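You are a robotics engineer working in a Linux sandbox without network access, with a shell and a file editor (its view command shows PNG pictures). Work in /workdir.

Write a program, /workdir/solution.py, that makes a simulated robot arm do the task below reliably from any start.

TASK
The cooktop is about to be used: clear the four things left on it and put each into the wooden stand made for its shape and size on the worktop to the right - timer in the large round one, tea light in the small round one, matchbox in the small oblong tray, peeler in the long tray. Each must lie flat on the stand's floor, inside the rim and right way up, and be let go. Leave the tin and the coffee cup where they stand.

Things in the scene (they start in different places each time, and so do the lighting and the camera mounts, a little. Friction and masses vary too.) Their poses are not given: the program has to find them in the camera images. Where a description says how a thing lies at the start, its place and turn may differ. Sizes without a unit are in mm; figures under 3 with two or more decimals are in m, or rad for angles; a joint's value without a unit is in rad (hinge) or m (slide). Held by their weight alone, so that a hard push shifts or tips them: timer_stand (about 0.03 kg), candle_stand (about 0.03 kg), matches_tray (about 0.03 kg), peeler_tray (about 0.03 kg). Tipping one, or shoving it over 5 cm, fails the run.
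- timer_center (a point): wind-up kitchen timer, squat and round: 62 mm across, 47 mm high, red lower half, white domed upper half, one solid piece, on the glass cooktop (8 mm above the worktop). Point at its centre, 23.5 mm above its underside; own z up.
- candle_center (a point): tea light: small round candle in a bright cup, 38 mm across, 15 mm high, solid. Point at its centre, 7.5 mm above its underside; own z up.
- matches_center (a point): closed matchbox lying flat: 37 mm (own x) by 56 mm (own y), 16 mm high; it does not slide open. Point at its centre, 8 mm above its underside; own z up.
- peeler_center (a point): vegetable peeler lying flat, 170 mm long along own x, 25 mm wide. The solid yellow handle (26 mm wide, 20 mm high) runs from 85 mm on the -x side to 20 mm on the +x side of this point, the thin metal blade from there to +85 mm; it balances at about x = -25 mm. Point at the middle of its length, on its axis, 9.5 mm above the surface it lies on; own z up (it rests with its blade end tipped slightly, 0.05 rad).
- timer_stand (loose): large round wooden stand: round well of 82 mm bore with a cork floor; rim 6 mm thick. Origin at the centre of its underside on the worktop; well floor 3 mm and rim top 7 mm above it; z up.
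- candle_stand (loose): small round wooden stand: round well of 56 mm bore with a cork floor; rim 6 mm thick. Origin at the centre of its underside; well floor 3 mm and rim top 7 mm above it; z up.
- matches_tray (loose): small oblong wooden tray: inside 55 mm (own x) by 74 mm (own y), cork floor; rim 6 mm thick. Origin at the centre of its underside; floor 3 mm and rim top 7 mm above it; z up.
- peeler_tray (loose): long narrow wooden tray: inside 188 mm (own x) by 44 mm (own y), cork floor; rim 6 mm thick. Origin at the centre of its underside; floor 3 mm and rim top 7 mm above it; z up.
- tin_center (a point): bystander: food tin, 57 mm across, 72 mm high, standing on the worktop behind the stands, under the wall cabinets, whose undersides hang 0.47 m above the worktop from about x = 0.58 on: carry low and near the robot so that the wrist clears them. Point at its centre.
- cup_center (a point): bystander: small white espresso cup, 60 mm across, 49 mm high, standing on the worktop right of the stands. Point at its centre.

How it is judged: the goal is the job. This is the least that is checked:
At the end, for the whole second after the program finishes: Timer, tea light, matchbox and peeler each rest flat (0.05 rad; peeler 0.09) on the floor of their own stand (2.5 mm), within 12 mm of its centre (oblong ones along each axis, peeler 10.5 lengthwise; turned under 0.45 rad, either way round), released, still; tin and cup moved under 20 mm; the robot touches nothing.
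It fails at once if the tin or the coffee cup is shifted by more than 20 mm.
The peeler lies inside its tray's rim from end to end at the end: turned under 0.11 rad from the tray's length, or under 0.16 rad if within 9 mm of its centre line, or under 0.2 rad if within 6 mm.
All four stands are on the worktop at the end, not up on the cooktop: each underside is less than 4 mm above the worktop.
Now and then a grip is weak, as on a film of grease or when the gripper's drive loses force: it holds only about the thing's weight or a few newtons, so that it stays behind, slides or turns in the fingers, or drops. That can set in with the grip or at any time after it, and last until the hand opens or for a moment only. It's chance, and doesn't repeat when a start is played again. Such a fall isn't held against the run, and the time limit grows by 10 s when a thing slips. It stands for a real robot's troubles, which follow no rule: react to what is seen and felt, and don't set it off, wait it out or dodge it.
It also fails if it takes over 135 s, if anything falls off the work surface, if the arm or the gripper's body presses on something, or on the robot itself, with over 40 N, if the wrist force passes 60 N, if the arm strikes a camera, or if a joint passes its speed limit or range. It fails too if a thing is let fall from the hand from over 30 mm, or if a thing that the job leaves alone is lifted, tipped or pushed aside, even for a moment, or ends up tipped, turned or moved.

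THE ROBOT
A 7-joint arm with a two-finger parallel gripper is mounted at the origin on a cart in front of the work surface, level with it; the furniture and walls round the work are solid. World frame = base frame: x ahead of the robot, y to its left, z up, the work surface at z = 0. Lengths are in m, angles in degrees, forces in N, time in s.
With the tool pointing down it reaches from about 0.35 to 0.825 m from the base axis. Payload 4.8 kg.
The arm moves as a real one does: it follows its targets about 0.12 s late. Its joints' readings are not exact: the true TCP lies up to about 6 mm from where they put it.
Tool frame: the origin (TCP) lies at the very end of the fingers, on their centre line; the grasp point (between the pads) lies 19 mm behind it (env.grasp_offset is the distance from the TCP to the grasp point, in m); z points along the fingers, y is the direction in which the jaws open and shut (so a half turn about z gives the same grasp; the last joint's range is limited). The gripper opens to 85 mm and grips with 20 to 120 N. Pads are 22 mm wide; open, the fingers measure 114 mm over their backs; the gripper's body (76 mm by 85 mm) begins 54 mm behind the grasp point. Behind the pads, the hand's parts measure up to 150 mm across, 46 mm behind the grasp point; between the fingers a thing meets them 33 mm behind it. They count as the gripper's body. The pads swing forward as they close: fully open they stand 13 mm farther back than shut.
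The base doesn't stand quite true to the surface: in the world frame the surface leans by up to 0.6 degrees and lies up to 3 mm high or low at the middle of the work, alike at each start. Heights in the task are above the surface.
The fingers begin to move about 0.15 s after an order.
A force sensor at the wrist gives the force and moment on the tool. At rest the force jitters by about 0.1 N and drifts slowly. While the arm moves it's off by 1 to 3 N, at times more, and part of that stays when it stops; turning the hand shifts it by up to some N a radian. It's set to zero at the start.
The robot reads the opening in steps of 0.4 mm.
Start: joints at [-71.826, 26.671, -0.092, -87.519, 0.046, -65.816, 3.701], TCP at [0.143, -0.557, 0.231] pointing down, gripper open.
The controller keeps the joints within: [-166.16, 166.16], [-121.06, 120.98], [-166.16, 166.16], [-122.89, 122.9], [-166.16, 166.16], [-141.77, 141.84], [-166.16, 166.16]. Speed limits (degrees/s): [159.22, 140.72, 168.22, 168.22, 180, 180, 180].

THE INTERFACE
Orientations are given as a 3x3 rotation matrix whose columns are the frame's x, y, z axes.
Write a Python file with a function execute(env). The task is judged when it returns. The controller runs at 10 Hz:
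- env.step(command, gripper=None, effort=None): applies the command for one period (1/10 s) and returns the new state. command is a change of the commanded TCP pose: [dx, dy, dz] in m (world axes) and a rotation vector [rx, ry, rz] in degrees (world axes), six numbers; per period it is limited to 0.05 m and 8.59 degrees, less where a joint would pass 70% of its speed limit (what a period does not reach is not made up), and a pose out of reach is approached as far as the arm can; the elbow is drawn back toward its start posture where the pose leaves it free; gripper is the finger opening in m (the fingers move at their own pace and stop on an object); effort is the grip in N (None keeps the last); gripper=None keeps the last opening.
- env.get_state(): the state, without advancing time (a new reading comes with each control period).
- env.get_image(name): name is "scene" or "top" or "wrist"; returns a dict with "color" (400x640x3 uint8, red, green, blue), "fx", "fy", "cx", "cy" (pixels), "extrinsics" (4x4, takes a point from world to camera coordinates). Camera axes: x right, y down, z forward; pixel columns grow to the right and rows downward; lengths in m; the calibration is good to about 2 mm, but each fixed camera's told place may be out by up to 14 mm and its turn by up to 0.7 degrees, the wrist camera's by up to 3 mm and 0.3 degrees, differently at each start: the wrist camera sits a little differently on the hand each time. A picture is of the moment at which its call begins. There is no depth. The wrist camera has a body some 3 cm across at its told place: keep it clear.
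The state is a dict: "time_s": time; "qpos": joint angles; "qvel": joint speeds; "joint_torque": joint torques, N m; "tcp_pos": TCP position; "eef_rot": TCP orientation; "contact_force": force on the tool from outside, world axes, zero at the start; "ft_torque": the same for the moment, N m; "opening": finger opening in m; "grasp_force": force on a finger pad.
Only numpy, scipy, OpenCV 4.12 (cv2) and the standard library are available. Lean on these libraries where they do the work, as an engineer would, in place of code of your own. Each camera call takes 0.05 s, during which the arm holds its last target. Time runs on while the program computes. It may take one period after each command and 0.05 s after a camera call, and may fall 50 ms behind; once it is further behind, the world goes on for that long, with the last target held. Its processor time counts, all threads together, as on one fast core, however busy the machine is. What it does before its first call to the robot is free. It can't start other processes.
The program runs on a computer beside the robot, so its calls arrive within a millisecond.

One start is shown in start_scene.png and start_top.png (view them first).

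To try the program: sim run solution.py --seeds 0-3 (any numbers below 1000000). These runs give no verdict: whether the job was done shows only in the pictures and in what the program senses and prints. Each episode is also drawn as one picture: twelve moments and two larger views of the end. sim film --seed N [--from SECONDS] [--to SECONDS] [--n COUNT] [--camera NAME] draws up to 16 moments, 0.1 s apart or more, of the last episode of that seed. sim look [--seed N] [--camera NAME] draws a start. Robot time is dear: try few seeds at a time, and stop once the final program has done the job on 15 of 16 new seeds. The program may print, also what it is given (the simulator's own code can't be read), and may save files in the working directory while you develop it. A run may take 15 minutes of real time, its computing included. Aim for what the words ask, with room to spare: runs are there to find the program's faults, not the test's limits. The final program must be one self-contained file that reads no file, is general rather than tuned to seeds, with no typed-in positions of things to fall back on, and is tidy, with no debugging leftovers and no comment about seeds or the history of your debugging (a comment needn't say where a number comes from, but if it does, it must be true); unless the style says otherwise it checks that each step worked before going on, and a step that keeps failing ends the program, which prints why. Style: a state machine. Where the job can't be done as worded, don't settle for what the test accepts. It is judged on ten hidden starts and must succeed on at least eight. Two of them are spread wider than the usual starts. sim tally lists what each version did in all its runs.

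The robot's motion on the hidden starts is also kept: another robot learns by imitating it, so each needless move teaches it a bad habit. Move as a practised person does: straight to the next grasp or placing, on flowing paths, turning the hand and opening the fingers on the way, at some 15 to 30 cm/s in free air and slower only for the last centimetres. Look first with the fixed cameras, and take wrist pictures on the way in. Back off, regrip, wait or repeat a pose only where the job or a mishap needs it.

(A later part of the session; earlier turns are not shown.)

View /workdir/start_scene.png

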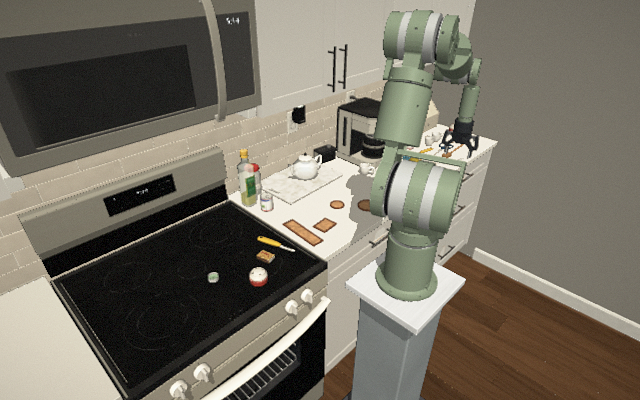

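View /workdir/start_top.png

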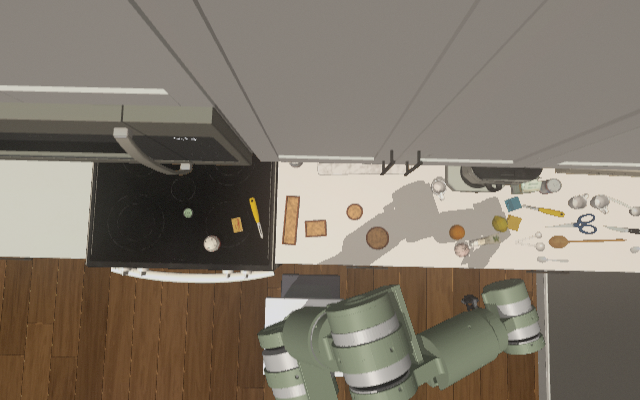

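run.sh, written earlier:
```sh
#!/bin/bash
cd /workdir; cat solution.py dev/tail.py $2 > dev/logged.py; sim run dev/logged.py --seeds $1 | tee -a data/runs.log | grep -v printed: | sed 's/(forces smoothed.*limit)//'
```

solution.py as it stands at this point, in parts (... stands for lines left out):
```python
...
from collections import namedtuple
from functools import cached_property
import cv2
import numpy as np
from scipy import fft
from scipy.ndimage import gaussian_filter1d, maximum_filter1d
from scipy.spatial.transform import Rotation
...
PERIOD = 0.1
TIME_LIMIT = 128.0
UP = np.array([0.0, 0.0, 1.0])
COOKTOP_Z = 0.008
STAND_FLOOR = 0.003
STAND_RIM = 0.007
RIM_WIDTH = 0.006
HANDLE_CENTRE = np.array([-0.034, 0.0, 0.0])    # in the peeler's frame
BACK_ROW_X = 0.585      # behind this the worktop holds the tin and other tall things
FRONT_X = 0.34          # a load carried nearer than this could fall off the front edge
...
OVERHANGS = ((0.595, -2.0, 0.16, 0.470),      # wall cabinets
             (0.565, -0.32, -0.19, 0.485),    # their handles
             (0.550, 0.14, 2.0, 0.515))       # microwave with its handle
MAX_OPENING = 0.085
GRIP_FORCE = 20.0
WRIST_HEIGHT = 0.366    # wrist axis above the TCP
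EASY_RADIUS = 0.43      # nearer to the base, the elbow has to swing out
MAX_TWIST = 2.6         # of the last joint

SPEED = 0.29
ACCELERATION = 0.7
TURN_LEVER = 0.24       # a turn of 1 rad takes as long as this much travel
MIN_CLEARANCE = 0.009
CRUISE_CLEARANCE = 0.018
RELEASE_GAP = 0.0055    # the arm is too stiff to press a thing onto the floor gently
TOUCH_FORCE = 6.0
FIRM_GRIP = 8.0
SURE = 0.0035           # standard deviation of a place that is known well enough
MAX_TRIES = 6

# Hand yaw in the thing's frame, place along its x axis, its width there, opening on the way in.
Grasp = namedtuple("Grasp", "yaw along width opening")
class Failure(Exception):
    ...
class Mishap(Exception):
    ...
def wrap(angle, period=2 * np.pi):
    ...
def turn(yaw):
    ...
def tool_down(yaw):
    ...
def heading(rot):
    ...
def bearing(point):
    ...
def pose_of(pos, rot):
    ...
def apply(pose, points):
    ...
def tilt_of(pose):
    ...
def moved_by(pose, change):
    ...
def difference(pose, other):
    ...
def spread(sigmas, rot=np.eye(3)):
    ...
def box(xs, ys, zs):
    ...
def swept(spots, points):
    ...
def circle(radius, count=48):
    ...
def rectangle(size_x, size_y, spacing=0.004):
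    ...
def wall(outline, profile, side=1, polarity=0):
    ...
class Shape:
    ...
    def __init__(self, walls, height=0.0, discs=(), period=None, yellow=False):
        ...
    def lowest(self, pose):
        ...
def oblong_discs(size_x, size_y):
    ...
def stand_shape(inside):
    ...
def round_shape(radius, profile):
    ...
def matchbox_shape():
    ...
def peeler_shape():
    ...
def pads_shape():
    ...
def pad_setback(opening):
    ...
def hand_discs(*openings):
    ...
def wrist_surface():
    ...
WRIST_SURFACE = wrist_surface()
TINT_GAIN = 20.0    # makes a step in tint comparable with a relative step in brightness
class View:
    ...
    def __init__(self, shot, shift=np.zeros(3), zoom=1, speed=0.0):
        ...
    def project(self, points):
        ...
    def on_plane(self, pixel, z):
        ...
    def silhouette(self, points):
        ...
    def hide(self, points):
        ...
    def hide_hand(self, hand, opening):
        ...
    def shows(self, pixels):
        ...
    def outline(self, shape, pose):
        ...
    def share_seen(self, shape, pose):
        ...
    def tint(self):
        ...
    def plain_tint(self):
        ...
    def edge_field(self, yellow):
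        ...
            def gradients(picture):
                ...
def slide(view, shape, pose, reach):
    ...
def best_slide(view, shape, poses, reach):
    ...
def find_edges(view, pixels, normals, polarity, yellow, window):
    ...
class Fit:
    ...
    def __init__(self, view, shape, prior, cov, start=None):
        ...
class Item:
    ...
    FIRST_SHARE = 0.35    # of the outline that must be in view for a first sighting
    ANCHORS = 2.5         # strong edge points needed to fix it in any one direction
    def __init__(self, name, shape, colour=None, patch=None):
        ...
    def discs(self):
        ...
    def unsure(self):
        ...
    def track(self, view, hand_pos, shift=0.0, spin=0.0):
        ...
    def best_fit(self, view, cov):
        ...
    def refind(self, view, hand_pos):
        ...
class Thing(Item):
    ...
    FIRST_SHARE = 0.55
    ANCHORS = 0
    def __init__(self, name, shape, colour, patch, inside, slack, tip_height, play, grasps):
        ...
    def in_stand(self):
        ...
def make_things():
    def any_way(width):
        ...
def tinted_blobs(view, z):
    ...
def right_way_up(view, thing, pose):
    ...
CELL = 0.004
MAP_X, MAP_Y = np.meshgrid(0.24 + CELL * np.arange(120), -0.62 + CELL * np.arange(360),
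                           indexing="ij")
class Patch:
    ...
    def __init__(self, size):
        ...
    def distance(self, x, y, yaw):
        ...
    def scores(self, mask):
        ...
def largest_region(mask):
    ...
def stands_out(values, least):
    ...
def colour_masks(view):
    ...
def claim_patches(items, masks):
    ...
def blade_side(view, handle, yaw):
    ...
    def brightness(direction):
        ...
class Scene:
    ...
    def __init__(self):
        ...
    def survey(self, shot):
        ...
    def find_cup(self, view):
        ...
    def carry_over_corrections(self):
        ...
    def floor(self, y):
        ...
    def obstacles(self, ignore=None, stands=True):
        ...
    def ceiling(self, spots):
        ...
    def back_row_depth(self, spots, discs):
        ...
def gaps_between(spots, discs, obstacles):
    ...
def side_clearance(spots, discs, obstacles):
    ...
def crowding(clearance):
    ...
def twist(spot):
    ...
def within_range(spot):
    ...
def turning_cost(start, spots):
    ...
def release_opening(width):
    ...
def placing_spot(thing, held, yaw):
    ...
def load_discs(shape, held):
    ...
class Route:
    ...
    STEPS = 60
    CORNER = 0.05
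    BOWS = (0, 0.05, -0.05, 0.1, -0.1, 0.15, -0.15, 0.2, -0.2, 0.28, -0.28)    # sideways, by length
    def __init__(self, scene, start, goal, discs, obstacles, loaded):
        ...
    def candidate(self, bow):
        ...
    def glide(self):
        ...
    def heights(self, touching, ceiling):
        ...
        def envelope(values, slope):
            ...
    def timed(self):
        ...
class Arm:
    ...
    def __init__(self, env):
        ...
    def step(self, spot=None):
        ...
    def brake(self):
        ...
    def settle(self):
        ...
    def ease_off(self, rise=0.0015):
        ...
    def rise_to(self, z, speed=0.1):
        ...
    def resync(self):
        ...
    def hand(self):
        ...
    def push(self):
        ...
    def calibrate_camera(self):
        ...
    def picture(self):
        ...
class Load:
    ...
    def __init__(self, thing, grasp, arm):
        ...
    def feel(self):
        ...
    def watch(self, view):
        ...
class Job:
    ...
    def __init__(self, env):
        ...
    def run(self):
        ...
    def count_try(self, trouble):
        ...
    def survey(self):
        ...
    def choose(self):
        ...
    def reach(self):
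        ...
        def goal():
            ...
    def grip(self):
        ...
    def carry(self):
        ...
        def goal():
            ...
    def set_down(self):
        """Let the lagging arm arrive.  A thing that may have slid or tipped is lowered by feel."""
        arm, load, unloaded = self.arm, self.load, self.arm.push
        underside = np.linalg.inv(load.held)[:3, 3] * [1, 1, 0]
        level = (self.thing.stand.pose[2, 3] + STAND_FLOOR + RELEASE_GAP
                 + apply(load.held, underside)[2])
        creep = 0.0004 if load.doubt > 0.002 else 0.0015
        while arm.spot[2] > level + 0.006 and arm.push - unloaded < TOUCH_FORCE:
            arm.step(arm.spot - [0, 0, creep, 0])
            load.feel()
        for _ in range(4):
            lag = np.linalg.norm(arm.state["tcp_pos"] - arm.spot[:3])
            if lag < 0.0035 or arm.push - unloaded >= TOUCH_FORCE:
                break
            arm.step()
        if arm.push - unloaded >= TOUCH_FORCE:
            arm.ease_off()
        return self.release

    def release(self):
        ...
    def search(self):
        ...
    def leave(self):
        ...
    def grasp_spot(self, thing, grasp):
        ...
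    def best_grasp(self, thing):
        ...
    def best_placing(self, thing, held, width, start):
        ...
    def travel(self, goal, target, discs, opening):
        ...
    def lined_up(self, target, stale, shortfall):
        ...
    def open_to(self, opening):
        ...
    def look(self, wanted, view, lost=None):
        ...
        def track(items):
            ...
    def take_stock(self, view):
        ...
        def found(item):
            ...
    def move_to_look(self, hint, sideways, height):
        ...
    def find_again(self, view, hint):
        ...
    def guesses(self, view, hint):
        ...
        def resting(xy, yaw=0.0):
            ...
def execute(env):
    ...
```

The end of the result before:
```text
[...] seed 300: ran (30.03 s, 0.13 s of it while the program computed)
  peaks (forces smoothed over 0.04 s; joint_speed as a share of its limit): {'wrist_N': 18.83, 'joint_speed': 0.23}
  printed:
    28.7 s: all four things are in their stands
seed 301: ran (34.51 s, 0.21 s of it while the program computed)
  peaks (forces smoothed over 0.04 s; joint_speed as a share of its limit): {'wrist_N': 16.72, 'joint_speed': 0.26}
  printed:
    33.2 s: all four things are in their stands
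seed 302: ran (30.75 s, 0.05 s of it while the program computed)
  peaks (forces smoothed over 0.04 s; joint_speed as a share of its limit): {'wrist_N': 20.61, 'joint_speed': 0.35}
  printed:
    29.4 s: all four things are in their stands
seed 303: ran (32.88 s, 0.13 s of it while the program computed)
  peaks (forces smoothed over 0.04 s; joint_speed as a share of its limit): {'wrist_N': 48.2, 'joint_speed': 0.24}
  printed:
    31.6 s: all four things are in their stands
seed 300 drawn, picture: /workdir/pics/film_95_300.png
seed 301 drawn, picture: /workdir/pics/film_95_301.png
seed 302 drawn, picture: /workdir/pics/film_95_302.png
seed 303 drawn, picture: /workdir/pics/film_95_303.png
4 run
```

```bash
cd /workdir && dev/run.sh 303 | cut -c1-250 | tee /tmp/o; id=$(grep -o "log [0-9]*" /tmp/o | cut -d' ' -f2); t=$(python3 -c "
import pickle,numpy as np
L=pickle.load(open('data/run/$id.pkl','rb'));print(max(L['steps'],key=lambda s:np.linalg.norm(s['contact_force']))['time_s'])"); python3 dev/show.py $id $(python3 -c "print($t-1.5,$t+.6)") sfi | cut -c1-150
```

```text
seed 303: ran (35.05 s)
  peaks : {'wrist_N': 20.63, 'joint_speed': 0.24}
        6.4 tea light off  -0.9  -3.6   4.8 yaw  -0.0 tilt 0.017 w 36.8 ['dz 7.4 F -0.0'] 
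       14.3 peeler    off  -0.4   1.3   3.8 yaw   0.9 tilt 0.003 w 24.2 ['dz 7.0 F 0.2'] 
       23.0 matchbox  off   0.4  -0.8   2.7 yaw   0.1 tilt 0.027 w 37.5 ['dz 8.8 F -0.2'] 
    27.3 s, timer: it slipped from the fingers
       33.0 timer     off   0.7  -2.5   3.7 yaw  -0.0 tilt 0.004 w 61.8 ['dz 5.2 F -0.7'] 
    33.6 s: all four things are in their stands
      waits [(13.9, 'carry')]
      log 439902 [(26.7, 'grip', 21), (30.2, 'grip', 12)]
seed 303 drawn, picture: /workdir/pics/film_96_303.png
1 run
25.25 reach    [479.  205.8  64.5] yaw 100 err [  2.  -24.4   3.4] F [-1.9  1.9  0.9] op 84.1/84 gf 0.0
25.35 reach    [479.2 232.5  65.4] yaw 100 err [  2.  -29.5   5.9] F [-3.5  1.7  0.9] op 84.1/84 gf 0.0
        25.35 fit timer            [477.8 266.3   9.9] d [-0.9  0.4  4.3 -0.3 -0.9 -0. ] seen 1.00 sup 0.73 sig [0.2 0.2 0.5]
        25.35 fit timer            [477.8 267.1  11.8] d [-1.   1.2  6.2 -1.8 -0.5 -0.1] seen 1.00 sup 0.58 sig [0.2 0.2 0.6]
        25.35 fit timer            [478.4 267.9   0.8] d [-0.3  2.  -4.8 -0.2 -0.2  0. ] seen 1.00 sup 0.69 sig [0.2 0.2 0.6]
25.50 reach    [478.4 252.7  66. ] yaw 100 err [  4.2 -16.6   8.3] F [-3.2  2.4 -0.6] op 84.1/84 gf 0.0
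25.60 reach    [478.  265.3  62.5] yaw 100 err [  3.6 -13.9  11.5] F [-2.   1.8  0.5] op 84.1/84 gf 0.0
        25.60 fit timer            [478.5 266.9   8.1] d [ 0.7  0.6 -1.8 -1.  -2.7  0.8] seen 1.00 sup 0.77 sig [0.3 0.3 0.6]
        25.60 fit timer            [478.5 266.9   8.2] d [ 0.6  0.6 -1.7 -1.  -2.6  1.3] seen 1.00 sup 0.77 sig [0.3 0.3 0.6]
        25.60 fit timer            [478.5 267.    8.2] d [ 0.6  0.6 -1.7 -0.9 -2.6  0.8] seen 1.00 sup 0.77 sig [0.3 0.3 0.6]
25.75 reach    [478.3 266.7  48.5] yaw 100 err [ 1.4 -0.3 18.4] F [-3.3  2.6  2.2] op 84.1/84 gf 0.0
25.85 reach    [478.4 266.9  34.7] yaw 100 err [ 1.8  1.3 20.2] F [-3.3  2.6  2.3] op 84.1/84 gf 0.0
        25.85 fit timer            [478.9 266.3   7.5] d [ 0.4 -0.6 -0.6  3.1 -1.7  0.9] seen 1.00 sup 0.98 sig [0.2 0.3 0.4]
26.00 reach    [478.7 266.5  24.6] yaw 100 err [1.2 2.1 9.8] F [-3.2  1.7  1.2] op 84.1/84 gf 0.0
26.10 reach    [478.8 266.4  17.6] yaw 100 err [0.3 2.  7.1] F [-3.7  2.9 -0.1] op 84.1/84 gf 0.0
26.20 reach    [478.9 266.3  13.5] yaw 100 err [-0.5  0.8  4.6] F [-2.5  1.9  0.2] op 84.1/84 gf 0.0
26.30 reach    [478.9 266.3  11.2] yaw 100 err [-0.2  0.   3.4] F [-2.8  2.1  0.2] op 84.1/84 gf 0.0
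26.40 grip     [478.9 266.3  11.2] yaw 100 err [ 0.5 -0.1  1.9] F [-2.5  2.2  0.5] op 84.1/0 gf 0.0
26.50 grip     [478.9 266.3  13.5] yaw 100 err [ 0.6 -0.1 -0.6] F [-2.5  2.   0.5] op 78.6/0 gf 0.0
26.60 grip     [478.9 266.3  13.9] yaw 100 err [ 0.6 -0.1 -1. ] F [-2.6  1.9  0.4] op 64.5/0 gf 0.0
26.70 grip     [478.9 266.3  14.3] yaw 100 err [ 0.7 -0.1 -1.4] F [-2.9  1.  21.6] op 61.0/0 gf 18.1
        26.70 fit timer            [479.7 266.3   7.7] d [ 0.1 -0.1  0.2  0.6 -1.6  0. ] seen 0.56 sup 1.00 sig [0.2 0.2 0.3]
26.85 carry    [478.9 266.3  17.7] yaw 100 err [ 0.7 -0.  -4.7] F [-2.   2.2 -0.4] op 61.0/0 gf 22.5
26.95 carry    [479.5 261.   24.3] yaw 100 err [-1.3  4.4 -9.6] F [-2.5  2.6 -0.2] op 61.8/0 gf 4.1
        26.95 fit timer            [478.  265.8   8.9] d [-0.2  0.4 -0.5 -2.7 -1.3 -0. ] seen 0.54 sup 0.96 sig [0.2 0.1 0.2]
27.10 carry    [481.4 245.6  27.3] yaw 99 err [-1.1 15.3 -3.9] F [-2.8  3.2  0.3] op 61.8/0 gf 2.9
27.20 carry    [484.  223.4  28.7] yaw 97 err [-1.7 24.4 -0.6] F [-3.3  2.7  2. ] op 59.4/0 gf 1.1
27.30 carry    [487.2 195.9  28.9] yaw 94 err [-4.  28.   1.7] F [-3.8  1.3 -0.4] op 44.6/0 gf 0.0
```

View /workdir/pics/film_95_303.png

```bash
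cd /workdir && python3 dev/show.py 439902 5.4 6.4 s | cut -c1-150; python3 dev/show.py 439902 13.4 14.3 s | cut -c1-150; python3 dev/show.py 439902 22.2 23 s | cut -c1-150; sim tally | tail -4
```

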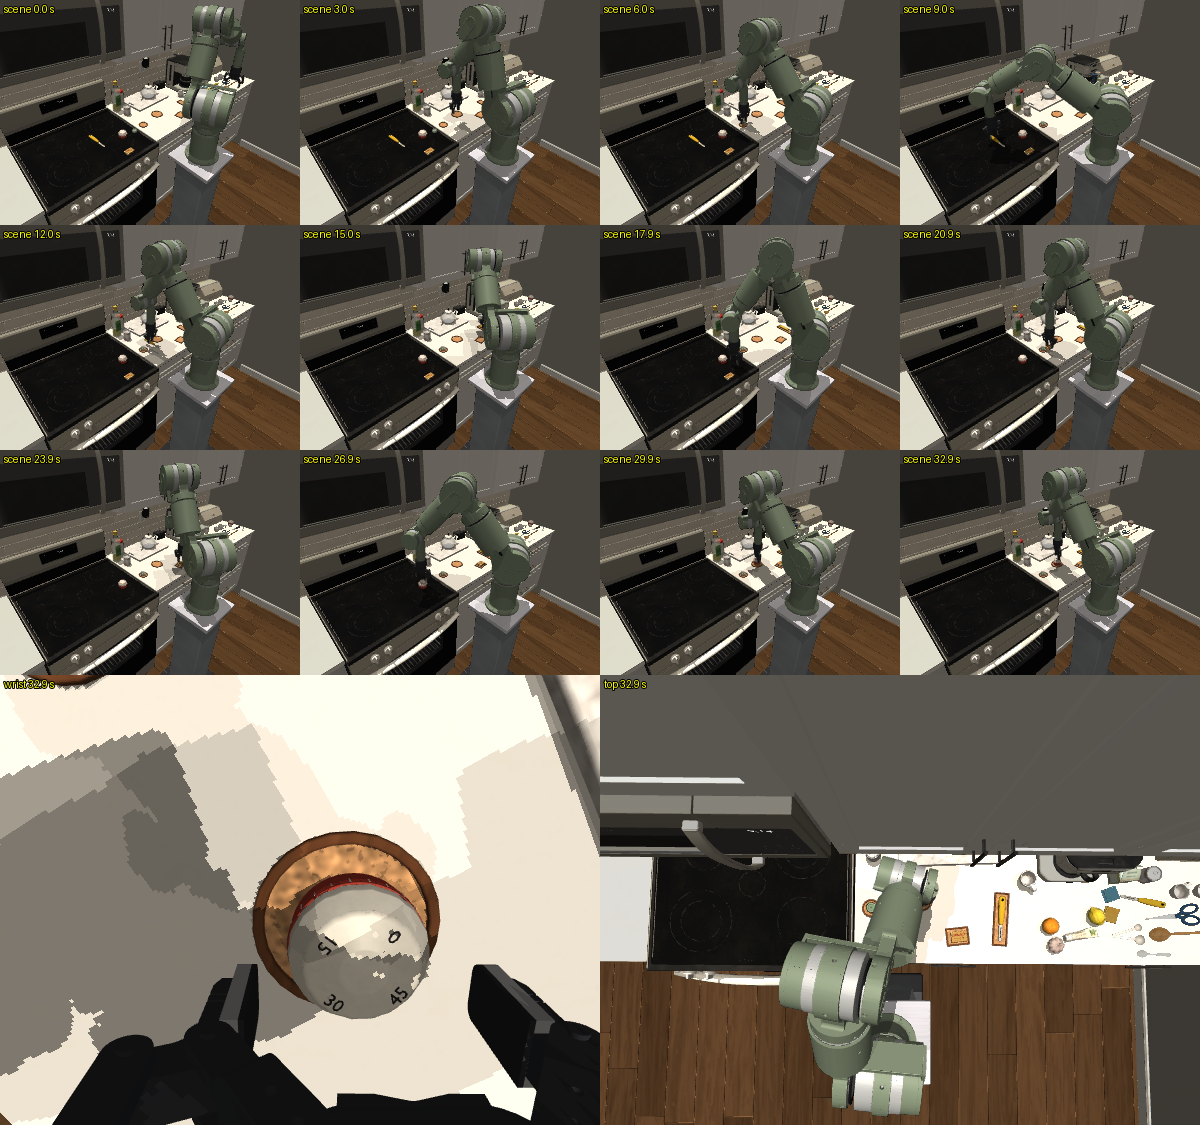

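```text
 5.45 carry    [485.5  87.2  24.8] yaw 11 err [-2.5 20.7  5.1] F [0.5 2.5 1.2] op 36.8/0 gf 20.1
 5.60 carry    [488.7  74.3  23.1] yaw 10 err [-0.5  9.7  4.8] F [-0.1  2.2  0.8] op 36.8/0 gf 20.1
 5.70 carry    [490.9  65.2  20.8] yaw 10 err [-2.1  9.5  3.9] F [-0.8  2.4  0.5] op 36.8/0 gf 20.1
 5.85 carry    [491.4  59.4  15.2] yaw 10 err [-2.7  4.3  4.9] F [-1.   1.8  0.9] op 36.8/0 gf 20.1
 5.95 carry    [491.2  59.2   9.7] yaw 10 err [-0.5  1.1  6.7] F [-0.1  1.7 -0.3] op 36.8/0 gf 20.1
 6.10 carry    [491.3  59.8   7.8] yaw 10 err [-0.7 -1.5  2.2] F [ 0.3  2.1 -0. ] op 36.8/0 gf 20.1
 6.20 release  [491.3  59.8   7.8] yaw 10 err [-1.4 -2.4 -0.2] F [-0.6  2.5 -0.3] op 36.8/53 gf 20.1
 6.30 release  [491.3  59.8   7.8] yaw 10 err [-1.7 -3.  -0.5] F [-0.9  2.2  0.5] op 42.6/53 gf 0.0
 6.40 release  [491.3  59.8   7.8] yaw 10 err [-0.8 -2.2  0. ] F [-0.1  2.5  0.2] op 52.8/53 gf 0.0
13.45 carry    [ 474.1 -415.1   18.8] yaw -4 err [-6.3 11.9  7.2] F [ 0.1  1.2 -0.2] op 24.6/0 gf 14.3
13.55 carry    [ 475.4 -423.7   16.1] yaw -4 err [-3.9 10.4  7.4] F [-0.1  1.7  0.4] op 24.6/0 gf 14.3
13.70 carry    [ 475.8 -426.9   11.3] yaw -4 err [-0.3  3.2  5. ] F [-0.1  1.9 -0.2] op 24.6/0 gf 14.3
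13.80 carry    [ 475.9 -427.     8.2] yaw -4 err [-1.5  1.9  3. ] F [-0.2  1.7 -0.2] op 24.6/0 gf 14.3
13.90 carry    [ 475.9 -427.     8.2] yaw -4 err [-2.6  2.3 -0.1] F [-0.2  1.6 -0.4] op 24.6/0 gf 14.3
14.05 carry    [ 475.7 -426.3    6.1] yaw -4 err [-1.2  0.8  1.7] F [-0.3  2.2  0.2] op 24.6/0 gf 14.3
14.15 release  [ 475.7 -426.3    6.1] yaw -4 err [-0.1 -0.1  1.7] F [-0.4  2.2 -0.1] op 24.6/40 gf 14.3
14.25 release  [ 475.7 -426.3    6.1] yaw -4 err [ 0.3 -0.6  1.7] F [-0.2  2.3  0.6] op 30.5/40 gf 0.0
22.25 carry    [ 387.6 -260.6   19. ] yaw 97 err [-1.9 -0.3 -5.3] F [-2.7  1.5  0.1] op 37.5/0 gf 20.6
22.40 carry    [ 387.  -262.    14.3] yaw 97 err [0.2 0.2 3.1] F [-1.8  2.4  1.2] op 37.5/0 gf 20.6
22.50 carry    [ 387.1 -261.9   10.8] yaw 97 err [-0.3 -0.5  6.9] F [-3.4  2.3  0.3] op 37.5/0 gf 20.6
22.60 carry    [ 387.1 -261.8    8.6] yaw 97 err [ 0.9 -1.4  7.1] F [-2.1  2.3  0.3] op 37.5/0 gf 20.6
22.70 set_down [ 387.1 -261.8    8.6] yaw 97 err [ 0.3 -0.8  3.3] F [-2.3  1.8 -0.2] op 37.5/0 gf 20.6
22.80 release  [ 387.1 -261.8    8.6] yaw 97 err [-0.8  0.1  0.4] F [-2.6  2.2 -0.5] op 37.5/54 gf 20.6
22.90 release  [ 387.1 -261.8    8.6] yaw 97 err [-0.9  0.2 -0.4] F [-3.   2.3  0.8] op 43.8/54 gf 0.0
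23.00 release  [ 387.1 -261.8    8.6] yaw 97 err [-0.5 -0.1  0. ] F [-2.9  2.2  0.5] op 53.6/54 gf 0.0
version 18, dev/logged.py: 4 runs, on seeds 105,108-110; peak wrist force 34 N, highest fall 3 mm, largest shift of a thing to be left alone 0 mm
version 19, dev/logged.py: 4 runs, on seeds 109,111-113; peak wrist force 22 N, highest fall 5 mm, largest shift of a thing to be left alone 0 mm
version 20, solution.py as it stands: 4 runs, on seeds 300-303; peak wrist force 48 N, highest fall 2 mm, largest shift of a thing to be left alone 0 mm
version 21, dev/logged.py: 1 runs, on seeds 303; peak wrist force 21 N, highest fall 1 mm, largest shift of a thing to be left alone 0 mm
```

```bash
cd /workdir && sed -i 's/^RELEASE_GAP = 0.0055    #/RELEASE_GAP = 0.007     #/; s/level + 0.006 and arm.push/level + 0.0045 and arm.push/' solution.py && sed -n 1,58p solution.py && md5sum solution.py && cat > dev/final.sh <<'EOF'
#!/bin/bash
cd /workdir; sim run solution.py --seeds $1 | tee -a data/final2.log | grep -v printed: | sed 's/(forces smoothed.*limit)//' | cut -c1-200
EOF
chmod +x dev/final.sh; dev/final.sh 400-403
```

```text
"""Clear the cooktop: put timer, tea light, matchbox and peeler into their stands.

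The top camera gives the rough layout.  Outline models are then fitted to wrist pictures
taken on the way, which gives every pose relative to the hand.  The state machine in `Job`
(survey, choose, reach, grip, carry, set down, release, search, leave) does the work.
Lengths are in m and angles in rad.  A hand "spot" is (x, y, z, yaw), tool pointing down.
"""
from collections import namedtuple
from functools import cached_property

import cv2
import numpy as np
from scipy import fft
from scipy.ndimage import gaussian_filter1d, maximum_filter1d
from scipy.spatial.transform import Rotation

cv2.setNumThreads(1)

PERIOD = 0.1
TIME_LIMIT = 128.0
UP = np.array([0.0, 0.0, 1.0])

COOKTOP_Z = 0.008
STAND_FLOOR = 0.003
STAND_RIM = 0.007
RIM_WIDTH = 0.006
HANDLE_CENTRE = np.array([-0.034, 0.0, 0.0])    # in the peeler's frame
BACK_ROW_X = 0.585      # behind this the worktop holds the tin and other tall things
FRONT_X = 0.34          # a load carried nearer than this could fall off the front edge
# Overhanging furniture: front x, right y, left y, underside z.
OVERHANGS = ((0.595, -2.0, 0.16, 0.470),      # wall cabinets
             (0.565, -0.32, -0.19, 0.485),    # their handles
             (0.550, 0.14, 2.0, 0.515))       # microwave with its handle

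MAX_OPENING = 0.085
GRIP_FORCE = 20.0
WRIST_HEIGHT = 0.366    # wrist axis above the TCP
EASY_RADIUS = 0.43      # nearer to the base, the elbow has to swing out
MAX_TWIST = 2.6         # of the last joint

SPEED = 0.29
ACCELERATION = 0.7
TURN_LEVER = 0.24       # a turn of 1 rad takes as long as this much travel
MIN_CLEARANCE = 0.009
CRUISE_CLEARANCE = 0.018
RELEASE_GAP = 0.007     # the arm is too stiff to press a thing onto the floor gently
TOUCH_FORCE = 6.0
FIRM_GRIP = 8.0
SURE = 0.0035           # standard deviation of a place that is known well enough
MAX_TRIES = 6

# Hand yaw in the thing's frame, place along its x axis, its width there, opening on the way in.
Grasp = namedtuple("Grasp", "yaw along width opening")


class Failure(Exception):
    """The job cannot go on."""

66ec4348e6d4408e3358d6c0d40d42bb  solution.py
seed 400: ran (32.03 s, 0.23 s of it while the program computed)
  peaks : {'wrist_N': 14.41, 'joint_speed': 0.22}
    30.7 s: all four things are in their stands
seed 401: ran (35.89 s, 0.29 s of it while the program computed)
  peaks : {'wrist_N': 13.73, 'joint_speed': 0.29}
    34.6 s: all four things are in their stands
seed 402: ran (33.7 s)
  peaks : {'wrist_N': 24.85, 'joint_speed': 0.26}
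    32.4 s: all four things are in their stands
seed 403: ran (31.79 s, 0.09 s of it while the program computed)
  peaks : {'wrist_N': 14.53, 'joint_speed': 0.43}
    30.5 s: all four things are in their stands
seed 400 drawn, picture: /workdir/pics/film_100_400.png
seed 401 drawn, picture: /workdir/pics/film_100_401.png
seed 402 drawn, picture: /workdir/pics/film_100_402.png
seed 403 drawn, picture: /workdir/pics/film_100_403.png
4 run
```

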